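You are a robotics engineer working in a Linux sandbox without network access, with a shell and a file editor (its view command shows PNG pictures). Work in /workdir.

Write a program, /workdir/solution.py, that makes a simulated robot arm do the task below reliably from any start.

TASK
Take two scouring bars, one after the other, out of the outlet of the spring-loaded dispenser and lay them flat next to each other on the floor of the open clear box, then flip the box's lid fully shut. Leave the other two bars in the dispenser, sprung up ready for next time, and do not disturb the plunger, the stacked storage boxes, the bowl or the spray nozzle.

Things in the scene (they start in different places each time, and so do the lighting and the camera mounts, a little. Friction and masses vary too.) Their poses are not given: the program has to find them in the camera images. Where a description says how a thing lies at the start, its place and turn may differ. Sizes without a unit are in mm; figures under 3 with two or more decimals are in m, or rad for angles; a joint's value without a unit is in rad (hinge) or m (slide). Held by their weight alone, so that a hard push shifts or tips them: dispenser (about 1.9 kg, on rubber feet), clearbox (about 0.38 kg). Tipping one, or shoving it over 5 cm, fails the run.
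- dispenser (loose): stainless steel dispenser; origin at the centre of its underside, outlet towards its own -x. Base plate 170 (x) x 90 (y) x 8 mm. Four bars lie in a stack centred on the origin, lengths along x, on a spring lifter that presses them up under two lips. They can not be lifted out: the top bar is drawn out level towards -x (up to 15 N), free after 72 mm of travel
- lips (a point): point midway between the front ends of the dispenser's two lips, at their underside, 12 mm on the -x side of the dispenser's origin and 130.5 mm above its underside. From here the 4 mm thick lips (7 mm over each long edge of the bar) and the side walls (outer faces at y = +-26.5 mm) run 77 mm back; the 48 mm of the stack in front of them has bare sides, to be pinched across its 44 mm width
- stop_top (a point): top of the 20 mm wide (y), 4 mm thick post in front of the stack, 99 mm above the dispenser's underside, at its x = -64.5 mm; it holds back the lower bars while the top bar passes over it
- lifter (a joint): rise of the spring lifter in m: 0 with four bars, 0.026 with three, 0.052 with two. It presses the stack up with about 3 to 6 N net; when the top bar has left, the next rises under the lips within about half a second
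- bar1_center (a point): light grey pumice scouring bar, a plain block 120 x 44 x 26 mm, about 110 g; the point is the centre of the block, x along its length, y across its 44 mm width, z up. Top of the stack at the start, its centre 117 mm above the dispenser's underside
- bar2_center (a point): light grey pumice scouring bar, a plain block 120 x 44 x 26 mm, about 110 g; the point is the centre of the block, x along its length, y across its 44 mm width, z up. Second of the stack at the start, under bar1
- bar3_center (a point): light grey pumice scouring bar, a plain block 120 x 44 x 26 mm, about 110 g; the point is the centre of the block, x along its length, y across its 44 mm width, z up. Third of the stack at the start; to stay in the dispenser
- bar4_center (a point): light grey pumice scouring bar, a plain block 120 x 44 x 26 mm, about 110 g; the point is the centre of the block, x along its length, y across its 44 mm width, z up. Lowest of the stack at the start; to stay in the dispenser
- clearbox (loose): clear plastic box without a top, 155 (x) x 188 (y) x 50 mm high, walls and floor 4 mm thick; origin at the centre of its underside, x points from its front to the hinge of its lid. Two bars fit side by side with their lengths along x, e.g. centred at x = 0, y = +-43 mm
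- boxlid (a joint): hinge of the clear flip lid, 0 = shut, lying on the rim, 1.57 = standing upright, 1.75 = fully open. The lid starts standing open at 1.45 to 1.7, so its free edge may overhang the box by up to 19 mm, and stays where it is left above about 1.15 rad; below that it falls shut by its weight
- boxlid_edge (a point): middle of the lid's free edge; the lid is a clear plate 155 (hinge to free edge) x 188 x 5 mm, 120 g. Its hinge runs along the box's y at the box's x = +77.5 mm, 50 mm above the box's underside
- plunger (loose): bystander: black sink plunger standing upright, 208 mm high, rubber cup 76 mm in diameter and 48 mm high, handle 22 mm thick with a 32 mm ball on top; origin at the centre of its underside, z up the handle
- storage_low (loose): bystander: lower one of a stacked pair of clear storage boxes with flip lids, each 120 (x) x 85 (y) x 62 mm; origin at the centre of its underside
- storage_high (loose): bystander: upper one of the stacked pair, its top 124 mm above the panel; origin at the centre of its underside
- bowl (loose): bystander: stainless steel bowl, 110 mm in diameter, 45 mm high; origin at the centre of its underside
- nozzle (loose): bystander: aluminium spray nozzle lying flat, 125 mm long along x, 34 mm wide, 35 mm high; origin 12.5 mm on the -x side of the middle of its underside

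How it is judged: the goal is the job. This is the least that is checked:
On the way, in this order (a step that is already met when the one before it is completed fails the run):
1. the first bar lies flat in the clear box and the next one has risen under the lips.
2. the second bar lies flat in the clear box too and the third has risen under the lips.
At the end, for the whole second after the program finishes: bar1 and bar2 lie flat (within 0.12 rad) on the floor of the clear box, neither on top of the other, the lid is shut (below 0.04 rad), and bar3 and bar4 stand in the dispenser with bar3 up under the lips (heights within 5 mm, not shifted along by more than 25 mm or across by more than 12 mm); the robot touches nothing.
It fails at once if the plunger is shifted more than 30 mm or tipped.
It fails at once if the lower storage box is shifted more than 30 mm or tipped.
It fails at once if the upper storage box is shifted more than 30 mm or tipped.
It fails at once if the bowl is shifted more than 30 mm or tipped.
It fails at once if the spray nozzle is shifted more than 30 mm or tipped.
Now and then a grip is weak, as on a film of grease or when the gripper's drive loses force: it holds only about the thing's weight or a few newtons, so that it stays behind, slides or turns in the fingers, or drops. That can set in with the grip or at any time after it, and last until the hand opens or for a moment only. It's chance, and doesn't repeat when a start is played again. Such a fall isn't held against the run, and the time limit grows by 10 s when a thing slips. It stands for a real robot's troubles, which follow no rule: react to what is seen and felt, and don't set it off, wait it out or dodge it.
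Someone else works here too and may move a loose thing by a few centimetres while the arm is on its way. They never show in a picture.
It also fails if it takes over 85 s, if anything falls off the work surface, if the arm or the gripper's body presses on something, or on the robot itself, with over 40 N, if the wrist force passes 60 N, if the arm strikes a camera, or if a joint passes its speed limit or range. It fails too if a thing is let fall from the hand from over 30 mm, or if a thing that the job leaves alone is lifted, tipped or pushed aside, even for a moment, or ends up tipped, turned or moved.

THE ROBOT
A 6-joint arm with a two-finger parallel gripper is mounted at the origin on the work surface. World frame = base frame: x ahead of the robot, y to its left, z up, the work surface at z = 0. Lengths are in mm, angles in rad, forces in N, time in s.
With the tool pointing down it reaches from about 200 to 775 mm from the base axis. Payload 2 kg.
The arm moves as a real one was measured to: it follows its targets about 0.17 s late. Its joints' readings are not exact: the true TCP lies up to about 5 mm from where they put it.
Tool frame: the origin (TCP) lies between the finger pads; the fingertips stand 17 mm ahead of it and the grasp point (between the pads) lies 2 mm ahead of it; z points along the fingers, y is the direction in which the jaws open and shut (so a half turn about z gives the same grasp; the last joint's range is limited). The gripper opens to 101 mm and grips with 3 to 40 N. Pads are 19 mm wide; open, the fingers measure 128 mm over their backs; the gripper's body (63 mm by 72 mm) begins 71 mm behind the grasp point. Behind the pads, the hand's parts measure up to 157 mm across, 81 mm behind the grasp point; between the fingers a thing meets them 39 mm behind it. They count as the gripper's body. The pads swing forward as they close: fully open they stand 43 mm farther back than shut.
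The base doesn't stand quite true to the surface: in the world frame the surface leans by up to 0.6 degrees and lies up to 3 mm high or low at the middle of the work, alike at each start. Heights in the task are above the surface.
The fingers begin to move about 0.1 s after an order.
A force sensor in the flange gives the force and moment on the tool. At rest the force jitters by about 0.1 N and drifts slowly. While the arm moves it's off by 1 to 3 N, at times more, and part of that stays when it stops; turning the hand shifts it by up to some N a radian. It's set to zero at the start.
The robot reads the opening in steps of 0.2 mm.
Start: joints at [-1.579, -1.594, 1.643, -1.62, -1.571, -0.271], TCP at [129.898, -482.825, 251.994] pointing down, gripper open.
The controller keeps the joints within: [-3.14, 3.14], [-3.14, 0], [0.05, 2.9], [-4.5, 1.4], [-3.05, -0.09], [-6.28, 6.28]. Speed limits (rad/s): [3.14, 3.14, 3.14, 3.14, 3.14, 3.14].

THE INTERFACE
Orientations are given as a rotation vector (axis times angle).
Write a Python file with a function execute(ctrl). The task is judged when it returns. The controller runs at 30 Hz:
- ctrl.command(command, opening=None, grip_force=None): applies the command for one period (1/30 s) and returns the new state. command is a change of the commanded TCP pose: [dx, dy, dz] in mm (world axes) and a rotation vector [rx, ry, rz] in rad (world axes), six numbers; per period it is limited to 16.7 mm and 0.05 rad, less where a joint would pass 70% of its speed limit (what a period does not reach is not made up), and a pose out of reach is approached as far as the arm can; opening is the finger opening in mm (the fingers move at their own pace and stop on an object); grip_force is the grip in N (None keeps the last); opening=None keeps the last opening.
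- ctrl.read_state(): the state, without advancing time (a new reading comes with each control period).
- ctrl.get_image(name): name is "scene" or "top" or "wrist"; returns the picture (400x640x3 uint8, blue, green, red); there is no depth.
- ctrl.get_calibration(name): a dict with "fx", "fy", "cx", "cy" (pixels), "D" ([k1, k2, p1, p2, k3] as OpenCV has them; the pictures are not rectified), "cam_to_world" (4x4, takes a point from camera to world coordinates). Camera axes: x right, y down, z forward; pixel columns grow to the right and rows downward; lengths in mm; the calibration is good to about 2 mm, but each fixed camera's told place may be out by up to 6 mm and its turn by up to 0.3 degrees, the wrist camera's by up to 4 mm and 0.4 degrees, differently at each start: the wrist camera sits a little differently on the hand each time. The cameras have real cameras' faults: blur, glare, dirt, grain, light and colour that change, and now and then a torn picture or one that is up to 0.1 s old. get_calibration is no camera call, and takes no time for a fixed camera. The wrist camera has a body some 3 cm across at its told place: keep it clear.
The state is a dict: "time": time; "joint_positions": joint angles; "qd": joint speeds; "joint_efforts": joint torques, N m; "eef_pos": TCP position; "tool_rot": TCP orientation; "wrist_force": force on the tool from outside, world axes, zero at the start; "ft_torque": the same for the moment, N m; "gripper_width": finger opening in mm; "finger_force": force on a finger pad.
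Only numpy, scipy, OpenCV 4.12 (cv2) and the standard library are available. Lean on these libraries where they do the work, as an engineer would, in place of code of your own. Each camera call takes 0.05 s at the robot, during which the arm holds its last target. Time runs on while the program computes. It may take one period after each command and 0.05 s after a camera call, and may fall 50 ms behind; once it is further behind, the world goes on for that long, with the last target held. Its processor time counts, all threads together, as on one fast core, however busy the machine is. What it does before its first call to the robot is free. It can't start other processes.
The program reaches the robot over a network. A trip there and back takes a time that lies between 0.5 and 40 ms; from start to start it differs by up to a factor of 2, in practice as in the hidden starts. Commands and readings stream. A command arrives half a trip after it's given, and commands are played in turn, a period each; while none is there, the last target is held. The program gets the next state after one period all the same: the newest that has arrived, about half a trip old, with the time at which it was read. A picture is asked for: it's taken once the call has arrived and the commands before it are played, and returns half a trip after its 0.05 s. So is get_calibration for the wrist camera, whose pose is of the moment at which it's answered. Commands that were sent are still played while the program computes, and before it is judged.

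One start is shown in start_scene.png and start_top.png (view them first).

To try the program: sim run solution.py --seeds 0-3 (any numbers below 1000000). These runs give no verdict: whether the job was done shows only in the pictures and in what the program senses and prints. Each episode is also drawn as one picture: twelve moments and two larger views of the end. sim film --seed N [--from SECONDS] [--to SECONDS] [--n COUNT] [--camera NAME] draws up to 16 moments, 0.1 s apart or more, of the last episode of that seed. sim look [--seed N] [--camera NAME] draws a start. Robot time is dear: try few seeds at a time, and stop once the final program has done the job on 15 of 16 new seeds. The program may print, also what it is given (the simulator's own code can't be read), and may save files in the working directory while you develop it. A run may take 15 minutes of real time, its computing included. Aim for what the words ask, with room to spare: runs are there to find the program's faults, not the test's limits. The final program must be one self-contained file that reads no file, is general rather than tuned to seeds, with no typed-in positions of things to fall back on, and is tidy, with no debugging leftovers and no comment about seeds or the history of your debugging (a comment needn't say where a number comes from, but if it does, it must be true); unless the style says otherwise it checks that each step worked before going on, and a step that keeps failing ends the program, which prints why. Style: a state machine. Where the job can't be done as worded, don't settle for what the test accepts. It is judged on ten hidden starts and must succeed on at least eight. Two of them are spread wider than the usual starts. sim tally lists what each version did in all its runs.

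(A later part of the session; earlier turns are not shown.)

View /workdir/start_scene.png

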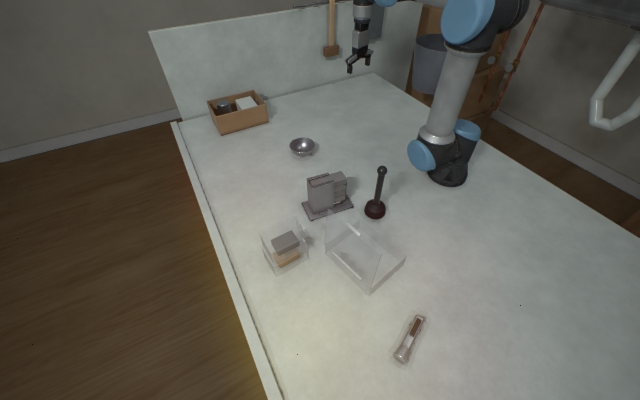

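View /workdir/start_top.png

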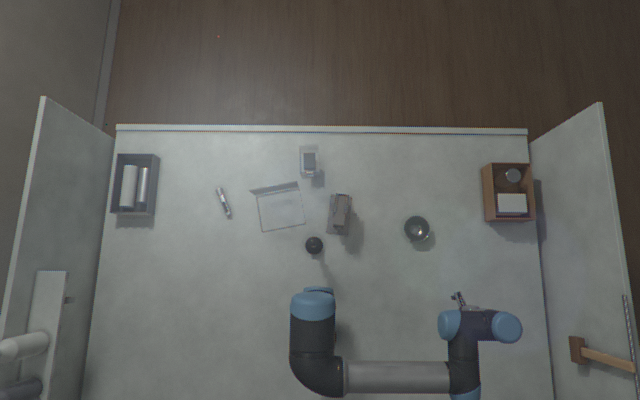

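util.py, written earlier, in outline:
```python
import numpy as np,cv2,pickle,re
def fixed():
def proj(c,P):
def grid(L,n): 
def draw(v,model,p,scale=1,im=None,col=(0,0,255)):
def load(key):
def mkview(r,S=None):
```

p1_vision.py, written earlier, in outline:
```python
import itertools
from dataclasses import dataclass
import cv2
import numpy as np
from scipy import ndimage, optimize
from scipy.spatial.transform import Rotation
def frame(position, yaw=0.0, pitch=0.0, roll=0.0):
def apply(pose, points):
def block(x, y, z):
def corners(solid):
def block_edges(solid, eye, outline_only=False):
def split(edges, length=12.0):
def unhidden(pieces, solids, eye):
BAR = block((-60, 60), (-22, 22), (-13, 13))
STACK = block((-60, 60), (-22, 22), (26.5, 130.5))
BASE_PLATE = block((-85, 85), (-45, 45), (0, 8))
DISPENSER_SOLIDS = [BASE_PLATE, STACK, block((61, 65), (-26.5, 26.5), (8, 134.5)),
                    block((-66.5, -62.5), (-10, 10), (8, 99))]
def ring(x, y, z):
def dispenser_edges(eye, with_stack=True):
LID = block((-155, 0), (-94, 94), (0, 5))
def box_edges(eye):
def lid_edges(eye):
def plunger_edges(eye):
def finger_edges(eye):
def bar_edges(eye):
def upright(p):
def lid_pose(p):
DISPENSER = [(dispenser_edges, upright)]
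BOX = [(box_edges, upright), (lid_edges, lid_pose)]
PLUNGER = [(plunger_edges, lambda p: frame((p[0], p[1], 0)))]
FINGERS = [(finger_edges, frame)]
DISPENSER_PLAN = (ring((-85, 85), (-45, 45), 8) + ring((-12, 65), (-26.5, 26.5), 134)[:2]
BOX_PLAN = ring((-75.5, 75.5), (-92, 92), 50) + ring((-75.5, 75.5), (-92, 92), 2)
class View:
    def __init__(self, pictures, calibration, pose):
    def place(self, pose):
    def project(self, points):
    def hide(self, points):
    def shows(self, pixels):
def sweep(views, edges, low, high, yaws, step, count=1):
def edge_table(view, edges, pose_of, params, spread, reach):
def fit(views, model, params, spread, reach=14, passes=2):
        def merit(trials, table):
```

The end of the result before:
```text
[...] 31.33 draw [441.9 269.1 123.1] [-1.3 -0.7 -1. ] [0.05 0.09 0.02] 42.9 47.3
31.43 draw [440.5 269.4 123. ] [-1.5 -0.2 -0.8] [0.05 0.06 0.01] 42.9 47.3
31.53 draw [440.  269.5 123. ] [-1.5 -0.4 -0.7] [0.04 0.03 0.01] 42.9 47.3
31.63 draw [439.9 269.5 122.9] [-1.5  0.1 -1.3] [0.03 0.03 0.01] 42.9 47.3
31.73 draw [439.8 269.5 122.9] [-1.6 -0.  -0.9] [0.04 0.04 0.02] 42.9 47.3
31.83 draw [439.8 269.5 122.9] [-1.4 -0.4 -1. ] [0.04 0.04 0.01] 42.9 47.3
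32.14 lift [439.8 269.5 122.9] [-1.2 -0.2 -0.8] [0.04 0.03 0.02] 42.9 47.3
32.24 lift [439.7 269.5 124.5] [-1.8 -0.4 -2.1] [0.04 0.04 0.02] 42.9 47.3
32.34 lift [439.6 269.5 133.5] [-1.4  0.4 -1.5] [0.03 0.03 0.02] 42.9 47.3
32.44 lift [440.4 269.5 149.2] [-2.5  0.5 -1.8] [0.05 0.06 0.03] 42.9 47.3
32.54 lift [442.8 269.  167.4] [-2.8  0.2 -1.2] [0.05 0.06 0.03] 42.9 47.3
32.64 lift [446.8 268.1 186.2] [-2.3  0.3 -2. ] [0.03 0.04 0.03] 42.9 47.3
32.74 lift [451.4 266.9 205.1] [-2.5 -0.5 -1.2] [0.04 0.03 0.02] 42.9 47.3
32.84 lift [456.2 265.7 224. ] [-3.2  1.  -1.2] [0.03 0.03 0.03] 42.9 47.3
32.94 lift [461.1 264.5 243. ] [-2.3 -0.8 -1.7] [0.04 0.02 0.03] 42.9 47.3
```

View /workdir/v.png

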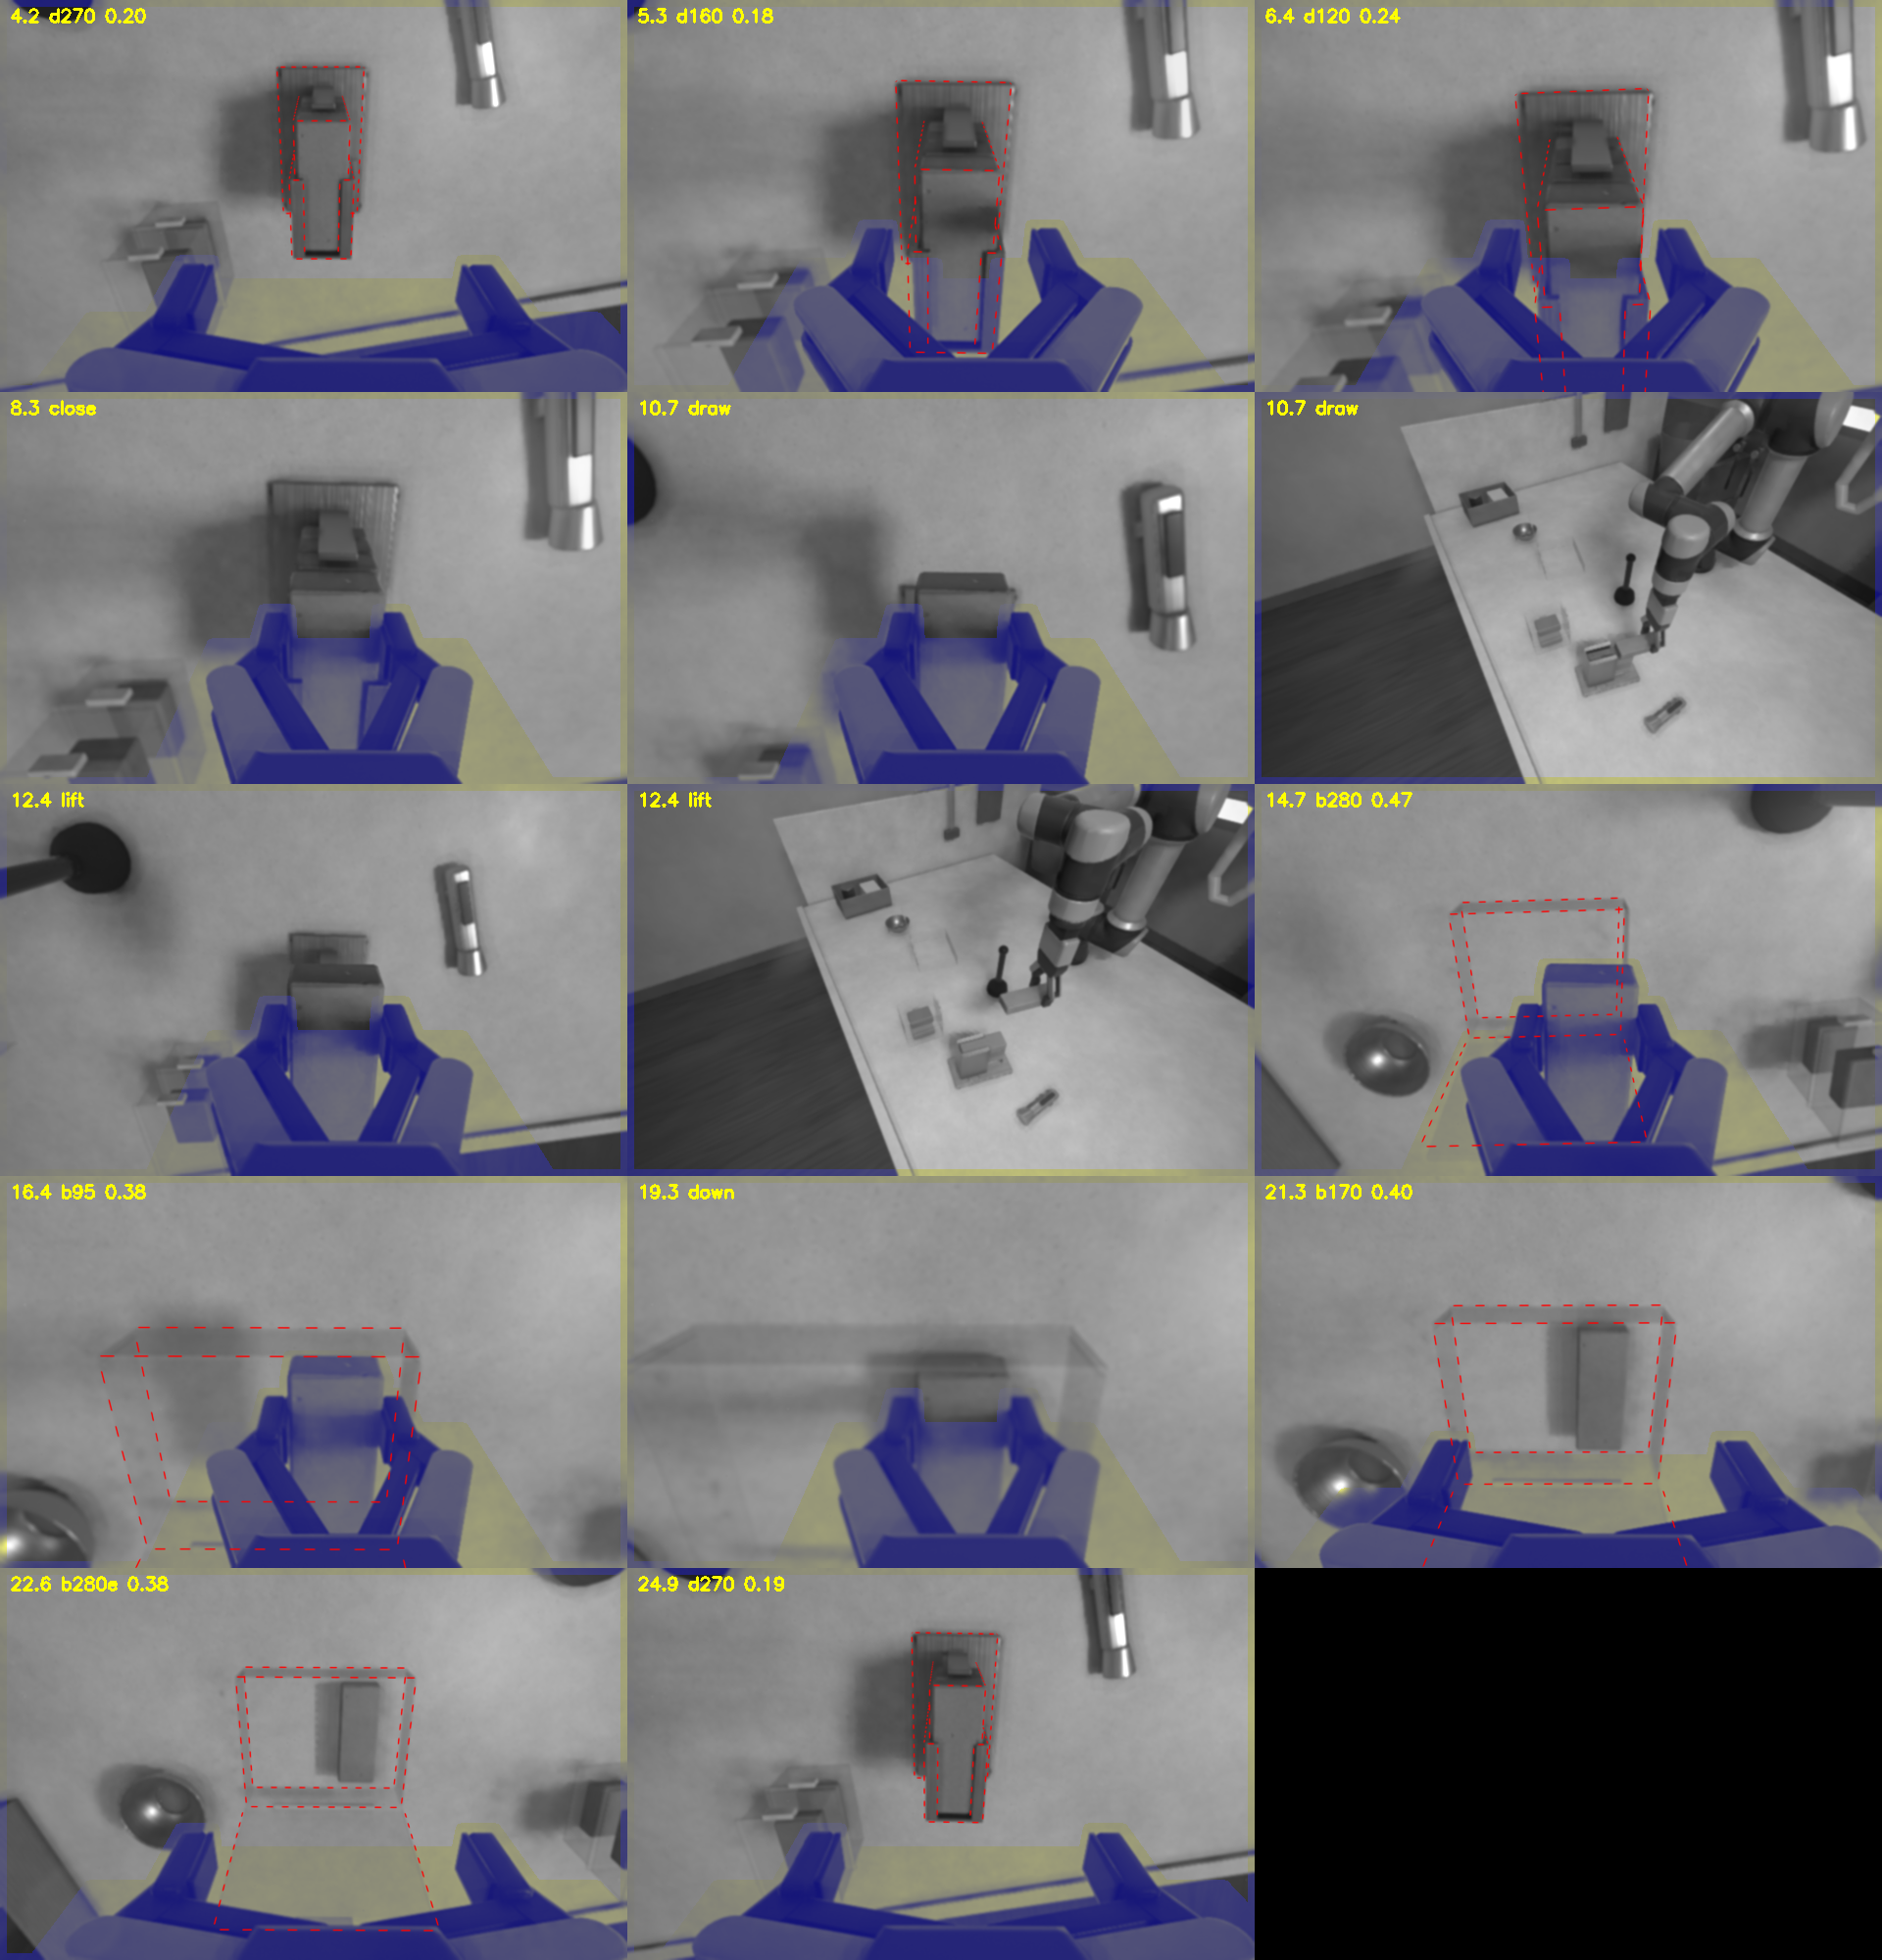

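```bash
cd /workdir; cat > t6.py <<'E'
from util import *; from p1_vision import *
L=[]
for k in ('248048','261081'):
  G=load(k)
  for r in [r for r in G['views'] if r['tag'] in('d270','d160','d120')][:3]:
    im=np.mean(r['pics'],0);im=cv2.undistort(im,mkview(r).K,r['cal']['D'])[50:370,245:415];L.append(cv2.resize(im*170/np.percentile(im,80),None,fx=3.5,fy=3.5,interpolation=cv2.INTER_CUBIC))
cv2.imwrite('v.png',grid(L,3))
E
python3 t6.py
```

View /workdir/v.png

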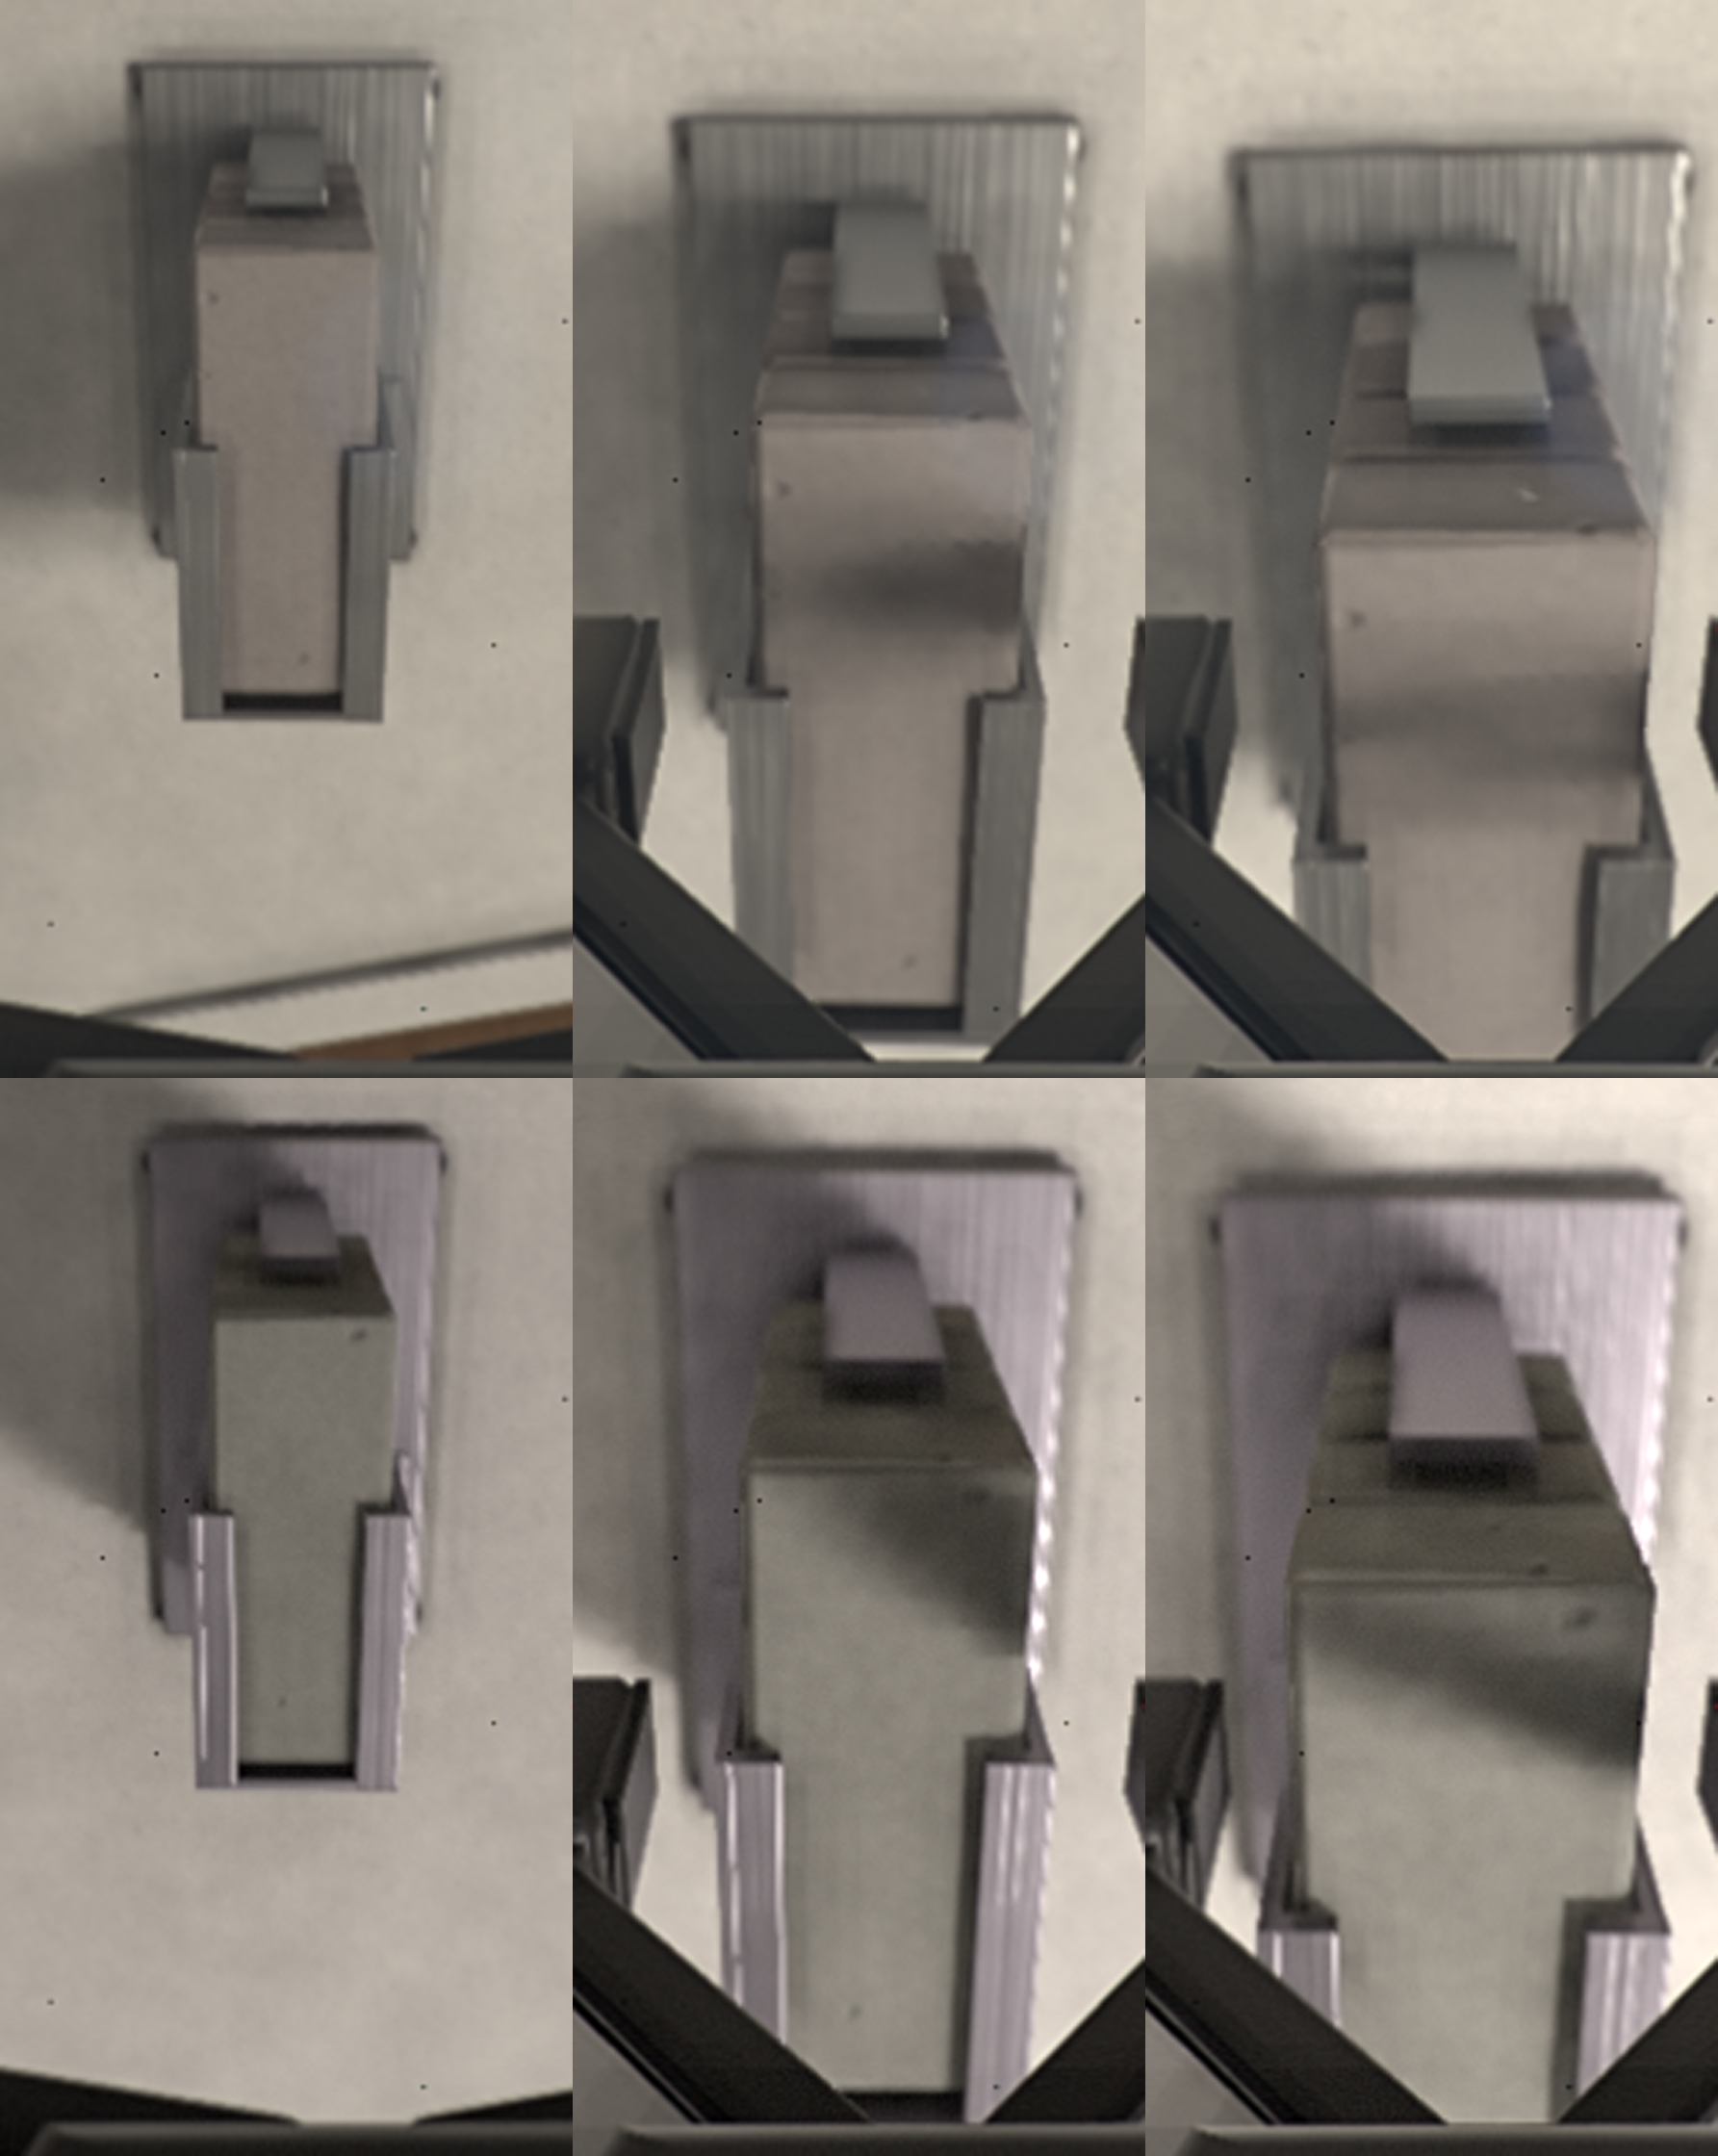

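```bash
cd /workdir; cat > t7.py <<'E'
from util import *; from p1_vision import *
np.set_printoptions(precision=2,suppress=True,linewidth=150)
sets=[]
for k in ('248048','261081'):
    G=load(k); R=[r for r in G['views'] if r['tag'] in('b95','b170','b280e','b280') and r['state']['time']>17]
    sets.append(([mkview(r) for r in R],R[-1]['fits'][0][2][:4]*[1,1,0,1]))
def mk(d):
    def be(eye):
        xo,zo,zt,xi,yi,zi=d
        E=[[(-xo,-94,z),(-xo,94,z)] for z in (zo,zt)]+[[(xi,-90,z),(xi,90,z)] for z in (zi,zt)]+[[(-74,s*yi,z),(74,s*yi,z)] for z in (zi,zt) for s in(-1,1)]
        return split(E,18)
    return [(be,upright)]
d=np.array([77.5,0,50,73.5,90,3])
def ev(d):
    r=[fit(V,mk(d),p,[2,2,3,.01]) for V,p in sets]; return sum(x[1] for x in r),r
for it in range(2):
  for i in (4,5,3,0,1):
    c=[d+np.eye(6)[i]*x for x in np.arange(-3,3.1,1)/(1+it)]; sc=[ev(x)[0] for x in c]; d=c[np.argmax(sc)]; print(i,np.array(sc)*100,d)
print(ev(d))
for V,p in sets:
    for v in V: print(fit([v],mk(d),p,[2,2,4,.01]))
E
OMP_NUM_THREADS=1 python3 t7.py
```

```text
4 [58.29 57.1  56.   56.1  69.26 73.32 72.  ] [77.5  0.  50.  73.5 92.   3. ]
5 [69.23 71.11 72.55 73.32 73.59 73.53 72.91] [77.5  0.  50.  73.5 92.   4. ]
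3 [66.07 67.   69.19 73.59 75.97 75.81 73.73] [77.5  0.  50.  74.5 92.   4. ]
0 [66.75 69.01 73.65 75.97 75.66 73.12 68.38] [77.5  0.  50.  74.5 92.   4. ]
1 [74.   74.93 75.51 75.97 76.08 76.09 75.84] [77.5  2.  50.  74.5 92.   4. ]
4 [66.05 69.96 73.59 76.09 77.5  77.15 76.31] [77.5  2.  50.  74.5 92.5  4. ]
5 [76.52 77.   77.41 77.5  77.4  77.11 76.79] [77.5  2.  50.  74.5 92.5  4. ]
3 [70.95 72.42 75.4  77.5  78.83 79.45 79.61] [77.5  2.  50.  76.  92.5  4. ]
0 [77.4  78.82 79.48 79.61 79.13 77.88 76.04] [77.5  2.  50.  76.  92.5  4. ]
1 [79.25 79.47 79.6  79.61 79.61 79.56 79.4 ] [77.5  2.5 50.  76.  92.5  4. ]
(np.float64(0.7961060037724674), [(array([ 499.96, -287.36,    1.91,   -0.27]), np.float64(0.35766017639149916)), (array([521.58, 294.76,   5.39,  -0.22]), np.float64(0.43844582738096827))])
(array([ 499.26, -287.1 ,    0.71,   -0.27]), np.float64(0.46211127839028643))
(array([ 500.3 , -286.67,    2.77,   -0.27]), np.float64(0.4790079560358178))
(array([ 500.17, -287.83,    4.16,   -0.27]), np.float64(0.47946335329416034))
(array([ 498.67, -288.72,    1.72,   -0.27]), np.float64(0.3976143520726947))
(array([ 499.25, -288.04,    2.5 ,   -0.27]), np.float64(0.3613717825011318))
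(array([ 500.02, -286.7 ,    3.25,   -0.27]), np.float64(0.4222840406361035))
(array([521.49, 294.86,   5.01,  -0.22]), np.float64(0.4961089306911006))
(array([521.43, 295.34,   6.21,  -0.22]), np.float64(0.4790809435815071))
(array([521.1 , 294.63,   7.51,  -0.23]), np.float64(0.5013280746551759))
(array([521.48, 293.36,   5.49,  -0.23]), np.float64(0.42517236297894756))
(array([521.61, 294.6 ,   4.79,  -0.22]), np.float64(0.40413229297897435))
(array([521.3 , 295.37,   6.17,  -0.22]), np.float64(0.42227291115953935))
```

```bash
cd /workdir; cat > t8.py <<'E'
from util import *; from p1_vision import *; import glob
np.set_printoptions(precision=2,suppress=True,linewidth=150)
sets=[]
for k in ('248048','261081'):
    G=load(k); R=[r for r in G['views'] if r['tag'] in('d270','d160','d120')]
    for Q in (R[:3],R[3:]):
        V=[mkview(r) for r in Q]
        for v in V: v.clear[:330,285:400]=1; v.clear[:8]=0
        sets.append((V,Q[0]['fits'][0][2][:4]))
for f in sorted(glob.glob('d/close/*')):
  d,b,o=pickle.load(open(f,'rb'))
  V=[View(fr,c,np.array(c['cam_to_world'])) for t,n,fr,c,s in o if n=='wrist' and t in('d260','d150')]
  x=sweep(V,DISPENSER_PLAN,d[:2]-50,d[:2]+50,d[2]+np.arange(-.3,.31,.04),2.)[0];sets.append((V,[x[0],x[1],0,x[2]]))
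names='px py lipo lipi lipx back bw barx bary gap postx posty'.split()
def mk(d):
    px,py,lo,li,lx,back,bw,bx,by,gap,qx,qy=d
    def de(eye):
        E=ring((-px,px),(-py,py),8)+ring((lx,65),(-lo,lo),134.5)[:2]+ring((lx,61),(-li,li),134.5)[:2]+[[(bw,-14,130.5),(bw,14,130.5)],[(gap,-14,130),(gap,14,130)],[(qx,-10,99),(qx,10,99)]]
        for s in(-1,1):
            E+=[[(lx,s*li,134.5),(lx,s*lo,134.5)],[(back,s*li,134.5),(back,s*lo,134.5)],[(-66.5,s*qy,8),(-66.5,s*qy,99)],[(-60,s*22,55),(-60,s*22,130)]]
        E+=ring((bx,-14),(-by,by),130)[:3]
        return unhidden(split(E),[block((-11,59),(-25,25),(8,129)),block((-59,59),(-21,21),(55,129))],eye)
    return [(de,upright)]
d=np.array([85,45,26.5,15,-12,65,65,-60,22,60,-66.5,10])
sets=[(V,fit(V,mk(d),p,[2,2,3,.02])[0]) for V,p in sets]
def ev(d):
    r=[fit(V,mk(d),p,[.5,.5,1,.005],passes=1) for V,p in sets]; return sum(x[1] for x in r),r
for i in range(12):
    c=[d+np.eye(12)[i]*x for x in (-1.5,-.75,0,.75,1.5)]; sc=np.array([ev(x)[0] for x in c]); print(names[i],d[i],(sc-sc[2])*100)
for V,p in sets:
    print(fit(V,mk(d),p,[2,2,4,.02]))
    for v in V: q,s=fit([v],mk(d),p,[2,2,4,.02]);print('    ',q-p,round(s,2))
E
OMP_NUM_THREADS=1 python3 t8.py
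```

```text
px 85.0 [-5.69 -5.37  0.   -3.78 -3.43]
py 45.0 [-18.1   -7.39   0.    -2.66  -4.46]
lipo 26.5 [-3.6   1.76  0.   -7.8  -8.91]
lipi 15.0 [-9.62 -7.44  0.    7.    4.13]
lipx -12.0 [-3.29 -0.78  0.   -1.71 -4.55]
back 65.0 [-2.56 -0.84  0.   -0.52 -1.52]
bw 65.0 [ 0.01  0.5   0.   -0.35 -0.24]
barx -60.0 [-6.56 -3.91  0.    0.08 -1.81]
bary 22.0 [ 3.83  6.69  0.   -8.74 -9.64]
gap 60.0 [ 0.94  1.04  0.   -1.16 -1.55]
postx -66.5 [1.73 0.29 0.   0.18 1.25]
posty 10.0 [-13.29  -7.76   0.    -1.3  -12.09]
(array([600.68, 232.27,  -3.54,  -0.25]), np.float64(0.1791140867891602))
     [ 1.26 -0.32 -2.84 -0.  ] 0.22
     [ 1.13 -1.79 -5.72 -0.02] 0.19
     [-1.45  1.56 -5.8   0.03] 0.21
(array([596.38, 232.63,   5.07,  -0.26]), np.float64(0.15624542050452955))
     [-0.26  1.94  2.98  0.  ] 0.19
     [-0.45  0.51  1.46 -0.  ] 0.19
     [-0.38 -0.5   0.47 -0.  ] 0.17
(array([ 509.45, -295.29,   -6.54,    0.06]), np.float64(0.2592054615184278))
     [ 0.04 -0.68  1.5  -0.01] 0.27
     [-0.56  0.08 -1.38 -0.  ] 0.28
     [-1.03  0.75 -1.27  0.02] 0.3
(array([ 509.38, -295.37,   -6.27,    0.06]), np.float64(0.2633452706784284))
     [ 0.29 -0.93  2.44 -0.01] 0.3
     [-0.99  0.01 -1.65 -0.  ] 0.26
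     [-0.57 -0.01  0.73  0.  ] 0.31
(array([501.44, 173.95,   1.88,  -0.28]), np.float64(0.20508877300349498))
     [-0.02 -0.24 -2.4  -0.  ] 0.22
     [-0.06 -0.15  0.17  0.  ] 0.21
(array([598.79, 229.1 ,   2.08,  -0.25]), np.float64(0.21186528766578627))
     [-0.04  0.12 -1.03 -0.  ] 0.27
     [-0.06 -0.83 -0.93 -0.  ] 0.2
(array([ 484.39, -161.29,    0.6 ,   -0.21]), np.float64(0.23958365929121417))
     [ 0.05 -0.32 -1.06  0.  ] 0.28
     [-0.12 -0.74  0.62  0.02] 0.2
```

```bash
cd /workdir; sed -i '/^def ev/,$d; s/^d=np.array.*/d=np.array([85,45,26.1,15.7,-12,65,64.5,-60,21.3,59.5,-66.5,10])/' t8.py; cat >> t8.py <<'E'
L=[]
for V,p in sets[:4]:
    for v in V:
        print([ (fit([v],mk(d),np.r_[p[:2],z,p[3]],[3,3,0,.02])[1]*100).round() for z in range(-14,13,2)])
V,p=sets[0]
for z in (-4,4):
  for v in V:
    q,s=fit([v],mk(d),np.r_[p[:2],z,p[3]],[3,3,0,.02]);print(q,s);L.append(draw(v,mk(d),q,3.5)[175:1295,857:1452])
cv2.imwrite('v.png',grid(L,3))
E
OMP_NUM_THREADS=1 python3 t8.py | sed 's/np.float64//g'
```

View /workdir/v.png

```text
[(17.0), (18.0), (17.0), (17.0), (18.0), (21.0), (22.0), (23.0), (23.0), (23.0), (23.0), (22.0), (20.0), (19.0)]
[(17.0), (18.0), (20.0), (20.0), (19.0), (17.0), (17.0), (20.0), (23.0), (23.0), (21.0), (19.0), (18.0), (19.0)]
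[(17.0), (16.0), (16.0), (18.0), (18.0), (18.0), (21.0), (24.0), (25.0), (24.0), (22.0), (21.0), (19.0), (21.0)]
[(16.0), (15.0), (15.0), (14.0), (16.0), (16.0), (18.0), (19.0), (19.0), (22.0), (23.0), (22.0), (21.0), (21.0)]
[(17.0), (18.0), (18.0), (19.0), (17.0), (16.0), (16.0), (18.0), (20.0), (22.0), (22.0), (19.0), (17.0), (16.0)]
[(16.0), (16.0), (17.0), (19.0), (19.0), (18.0), (20.0), (20.0), (20.0), (19.0), (17.0), (15.0), (16.0), (16.0)]
[(29.0), (31.0), (32.0), (32.0), (32.0), (32.0), (29.0), (27.0), (23.0), (20.0), (19.0), (19.0), (18.0), (18.0)]
[(26.0), (26.0), (26.0), (31.0), (33.0), (30.0), (26.0), (24.0), (21.0), (19.0), (21.0), (21.0), (19.0), (20.0)]
[(25.0), (25.0), (25.0), (29.0), (30.0), (31.0), (29.0), (25.0), (21.0), (19.0), (18.0), (15.0), (15.0), (16.0)]
[(30.0), (32.0), (33.0), (33.0), (33.0), (34.0), (33.0), (31.0), (27.0), (24.0), (22.0), (21.0), (21.0), (19.0)]
[(26.0), (26.0), (26.0), (28.0), (31.0), (30.0), (27.0), (25.0), (22.0), (20.0), (22.0), (21.0), (20.0), (21.0)]
[(25.0), (26.0), (27.0), (29.0), (32.0), (32.0), (28.0), (23.0), (19.0), (17.0), (18.0), (17.0), (16.0), (16.0)]
[601.41 232.78  -4.    -0.25] 0.2114110622399224
[599.99 230.87  -4.    -0.28] 0.1715933050377052
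[597.88 233.98  -4.    -0.23] 0.1827277559313959
[597.08 234.22   4.    -0.26] 0.22921849589305948
[597.1  232.45   4.    -0.27] 0.22682232844034156
[597.   231.14   4.    -0.28] 0.2423369069296415
```

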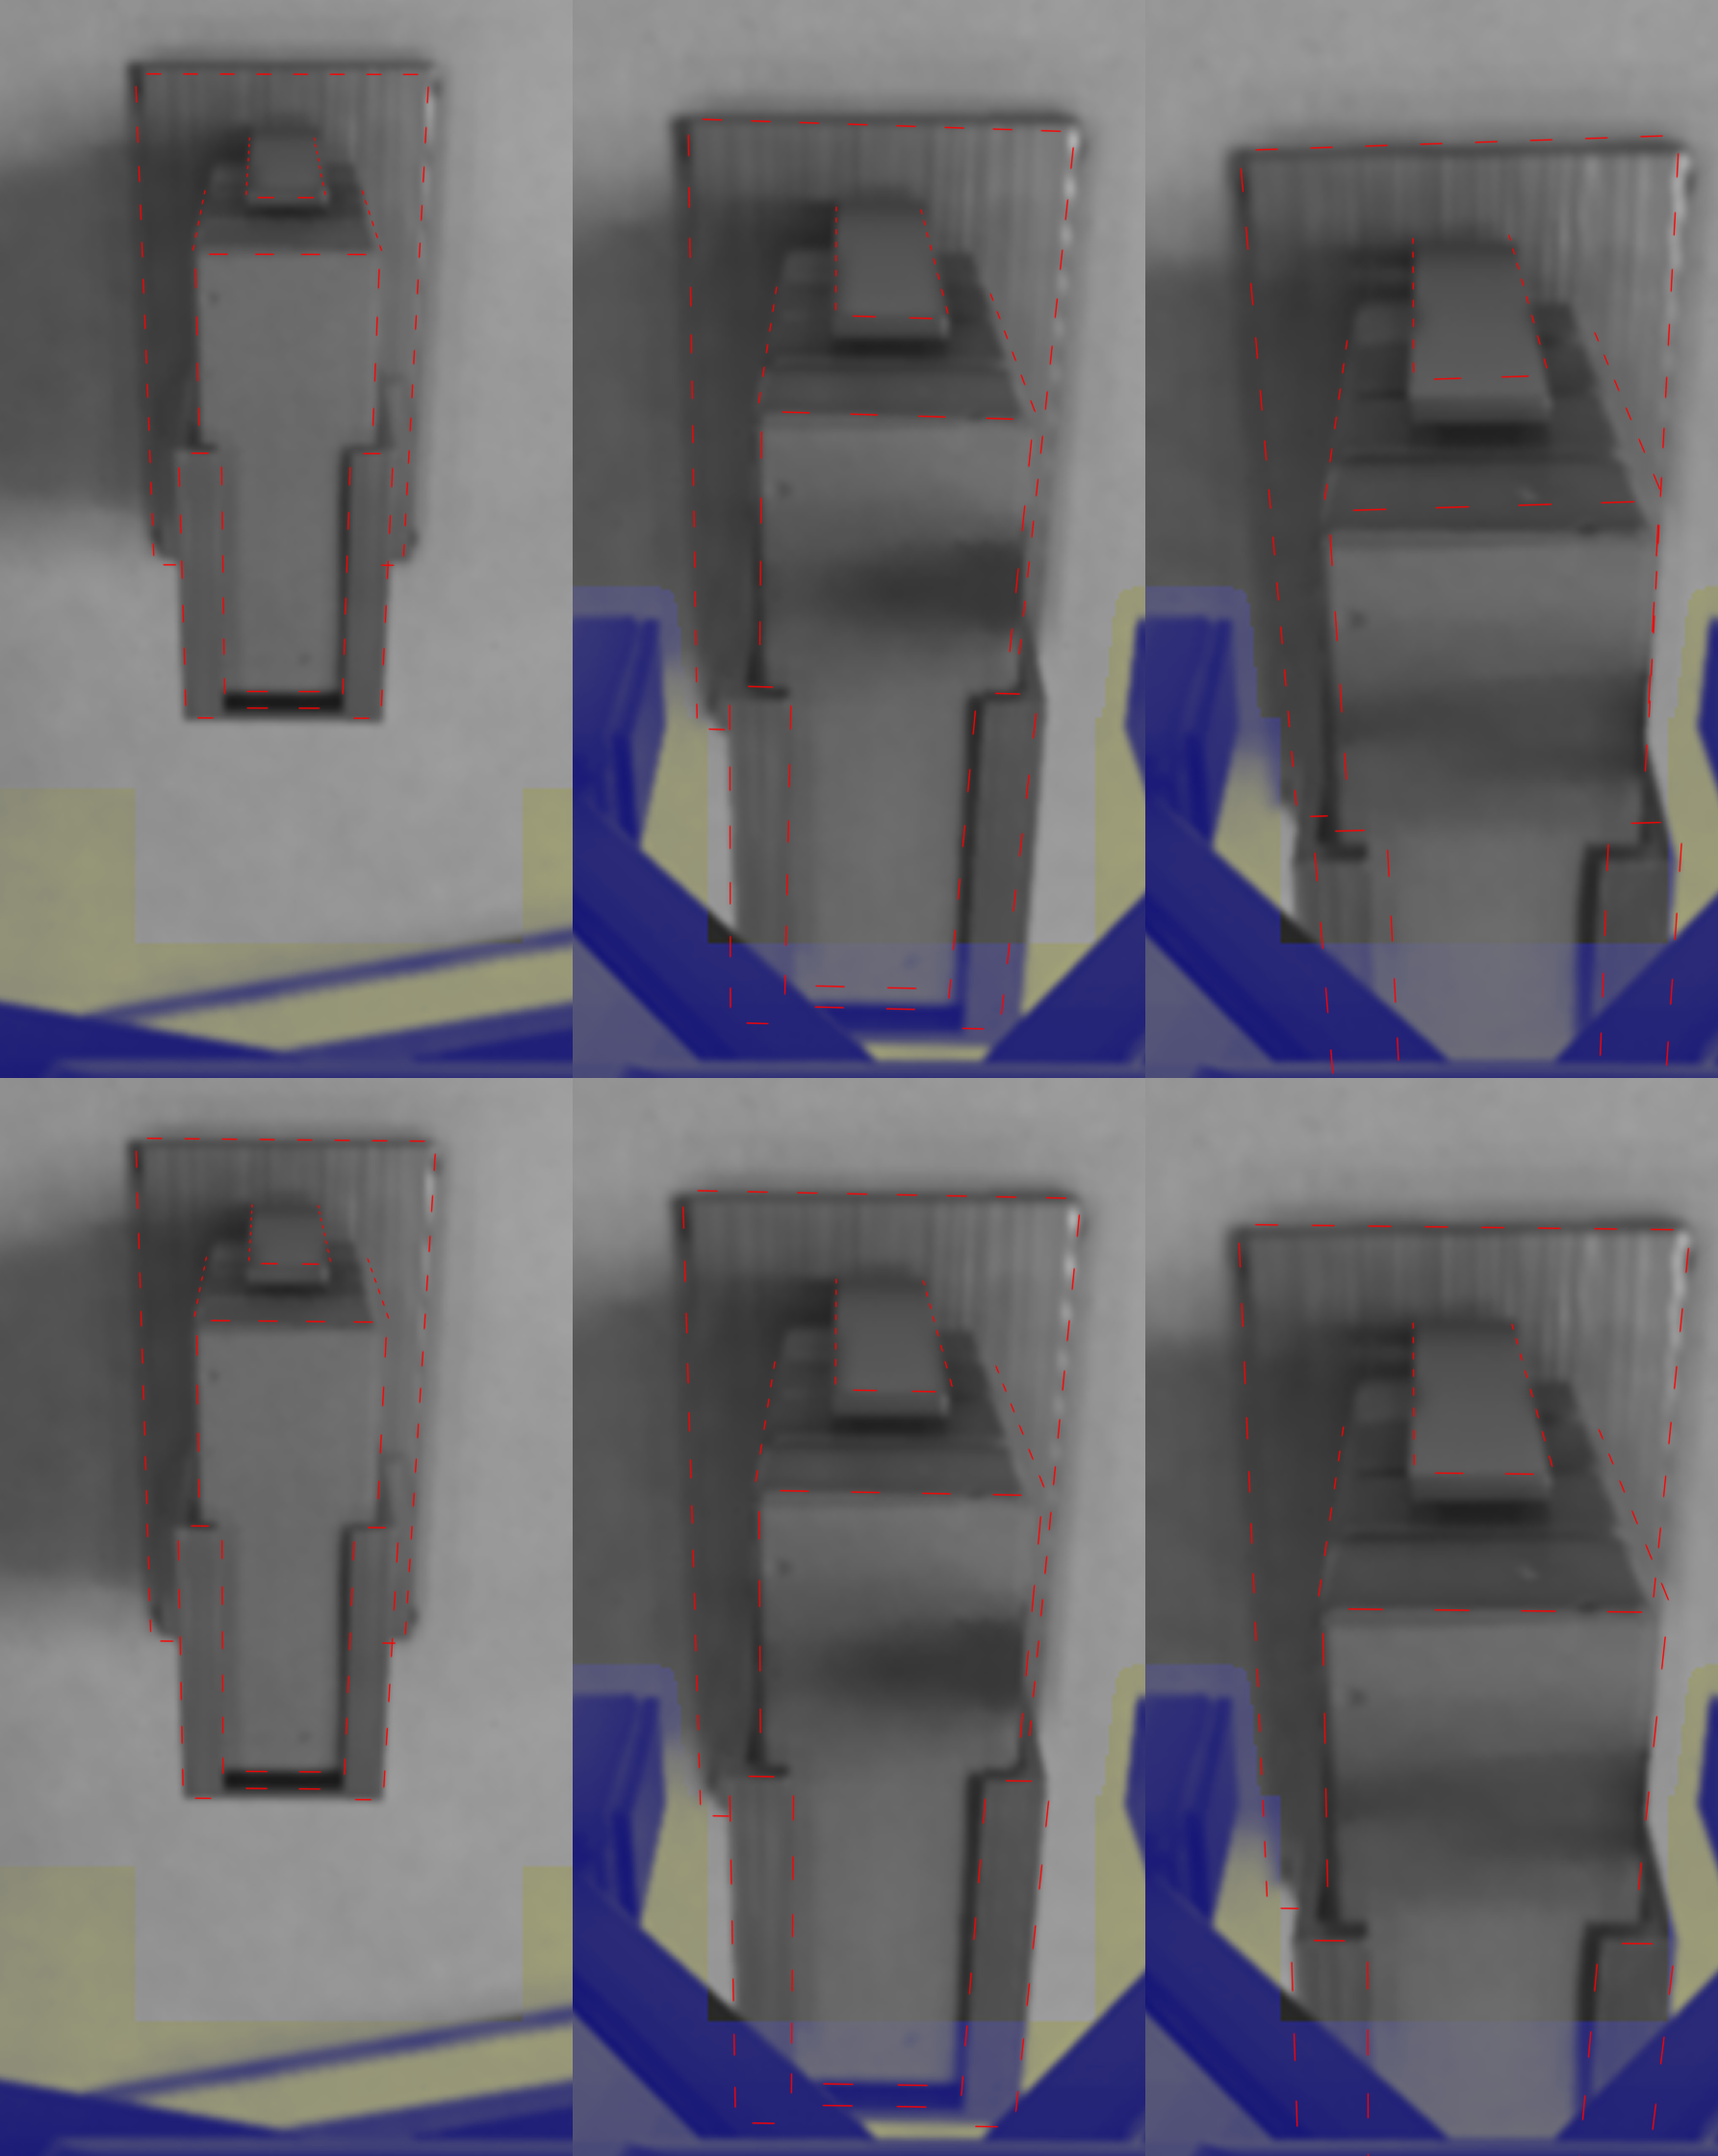

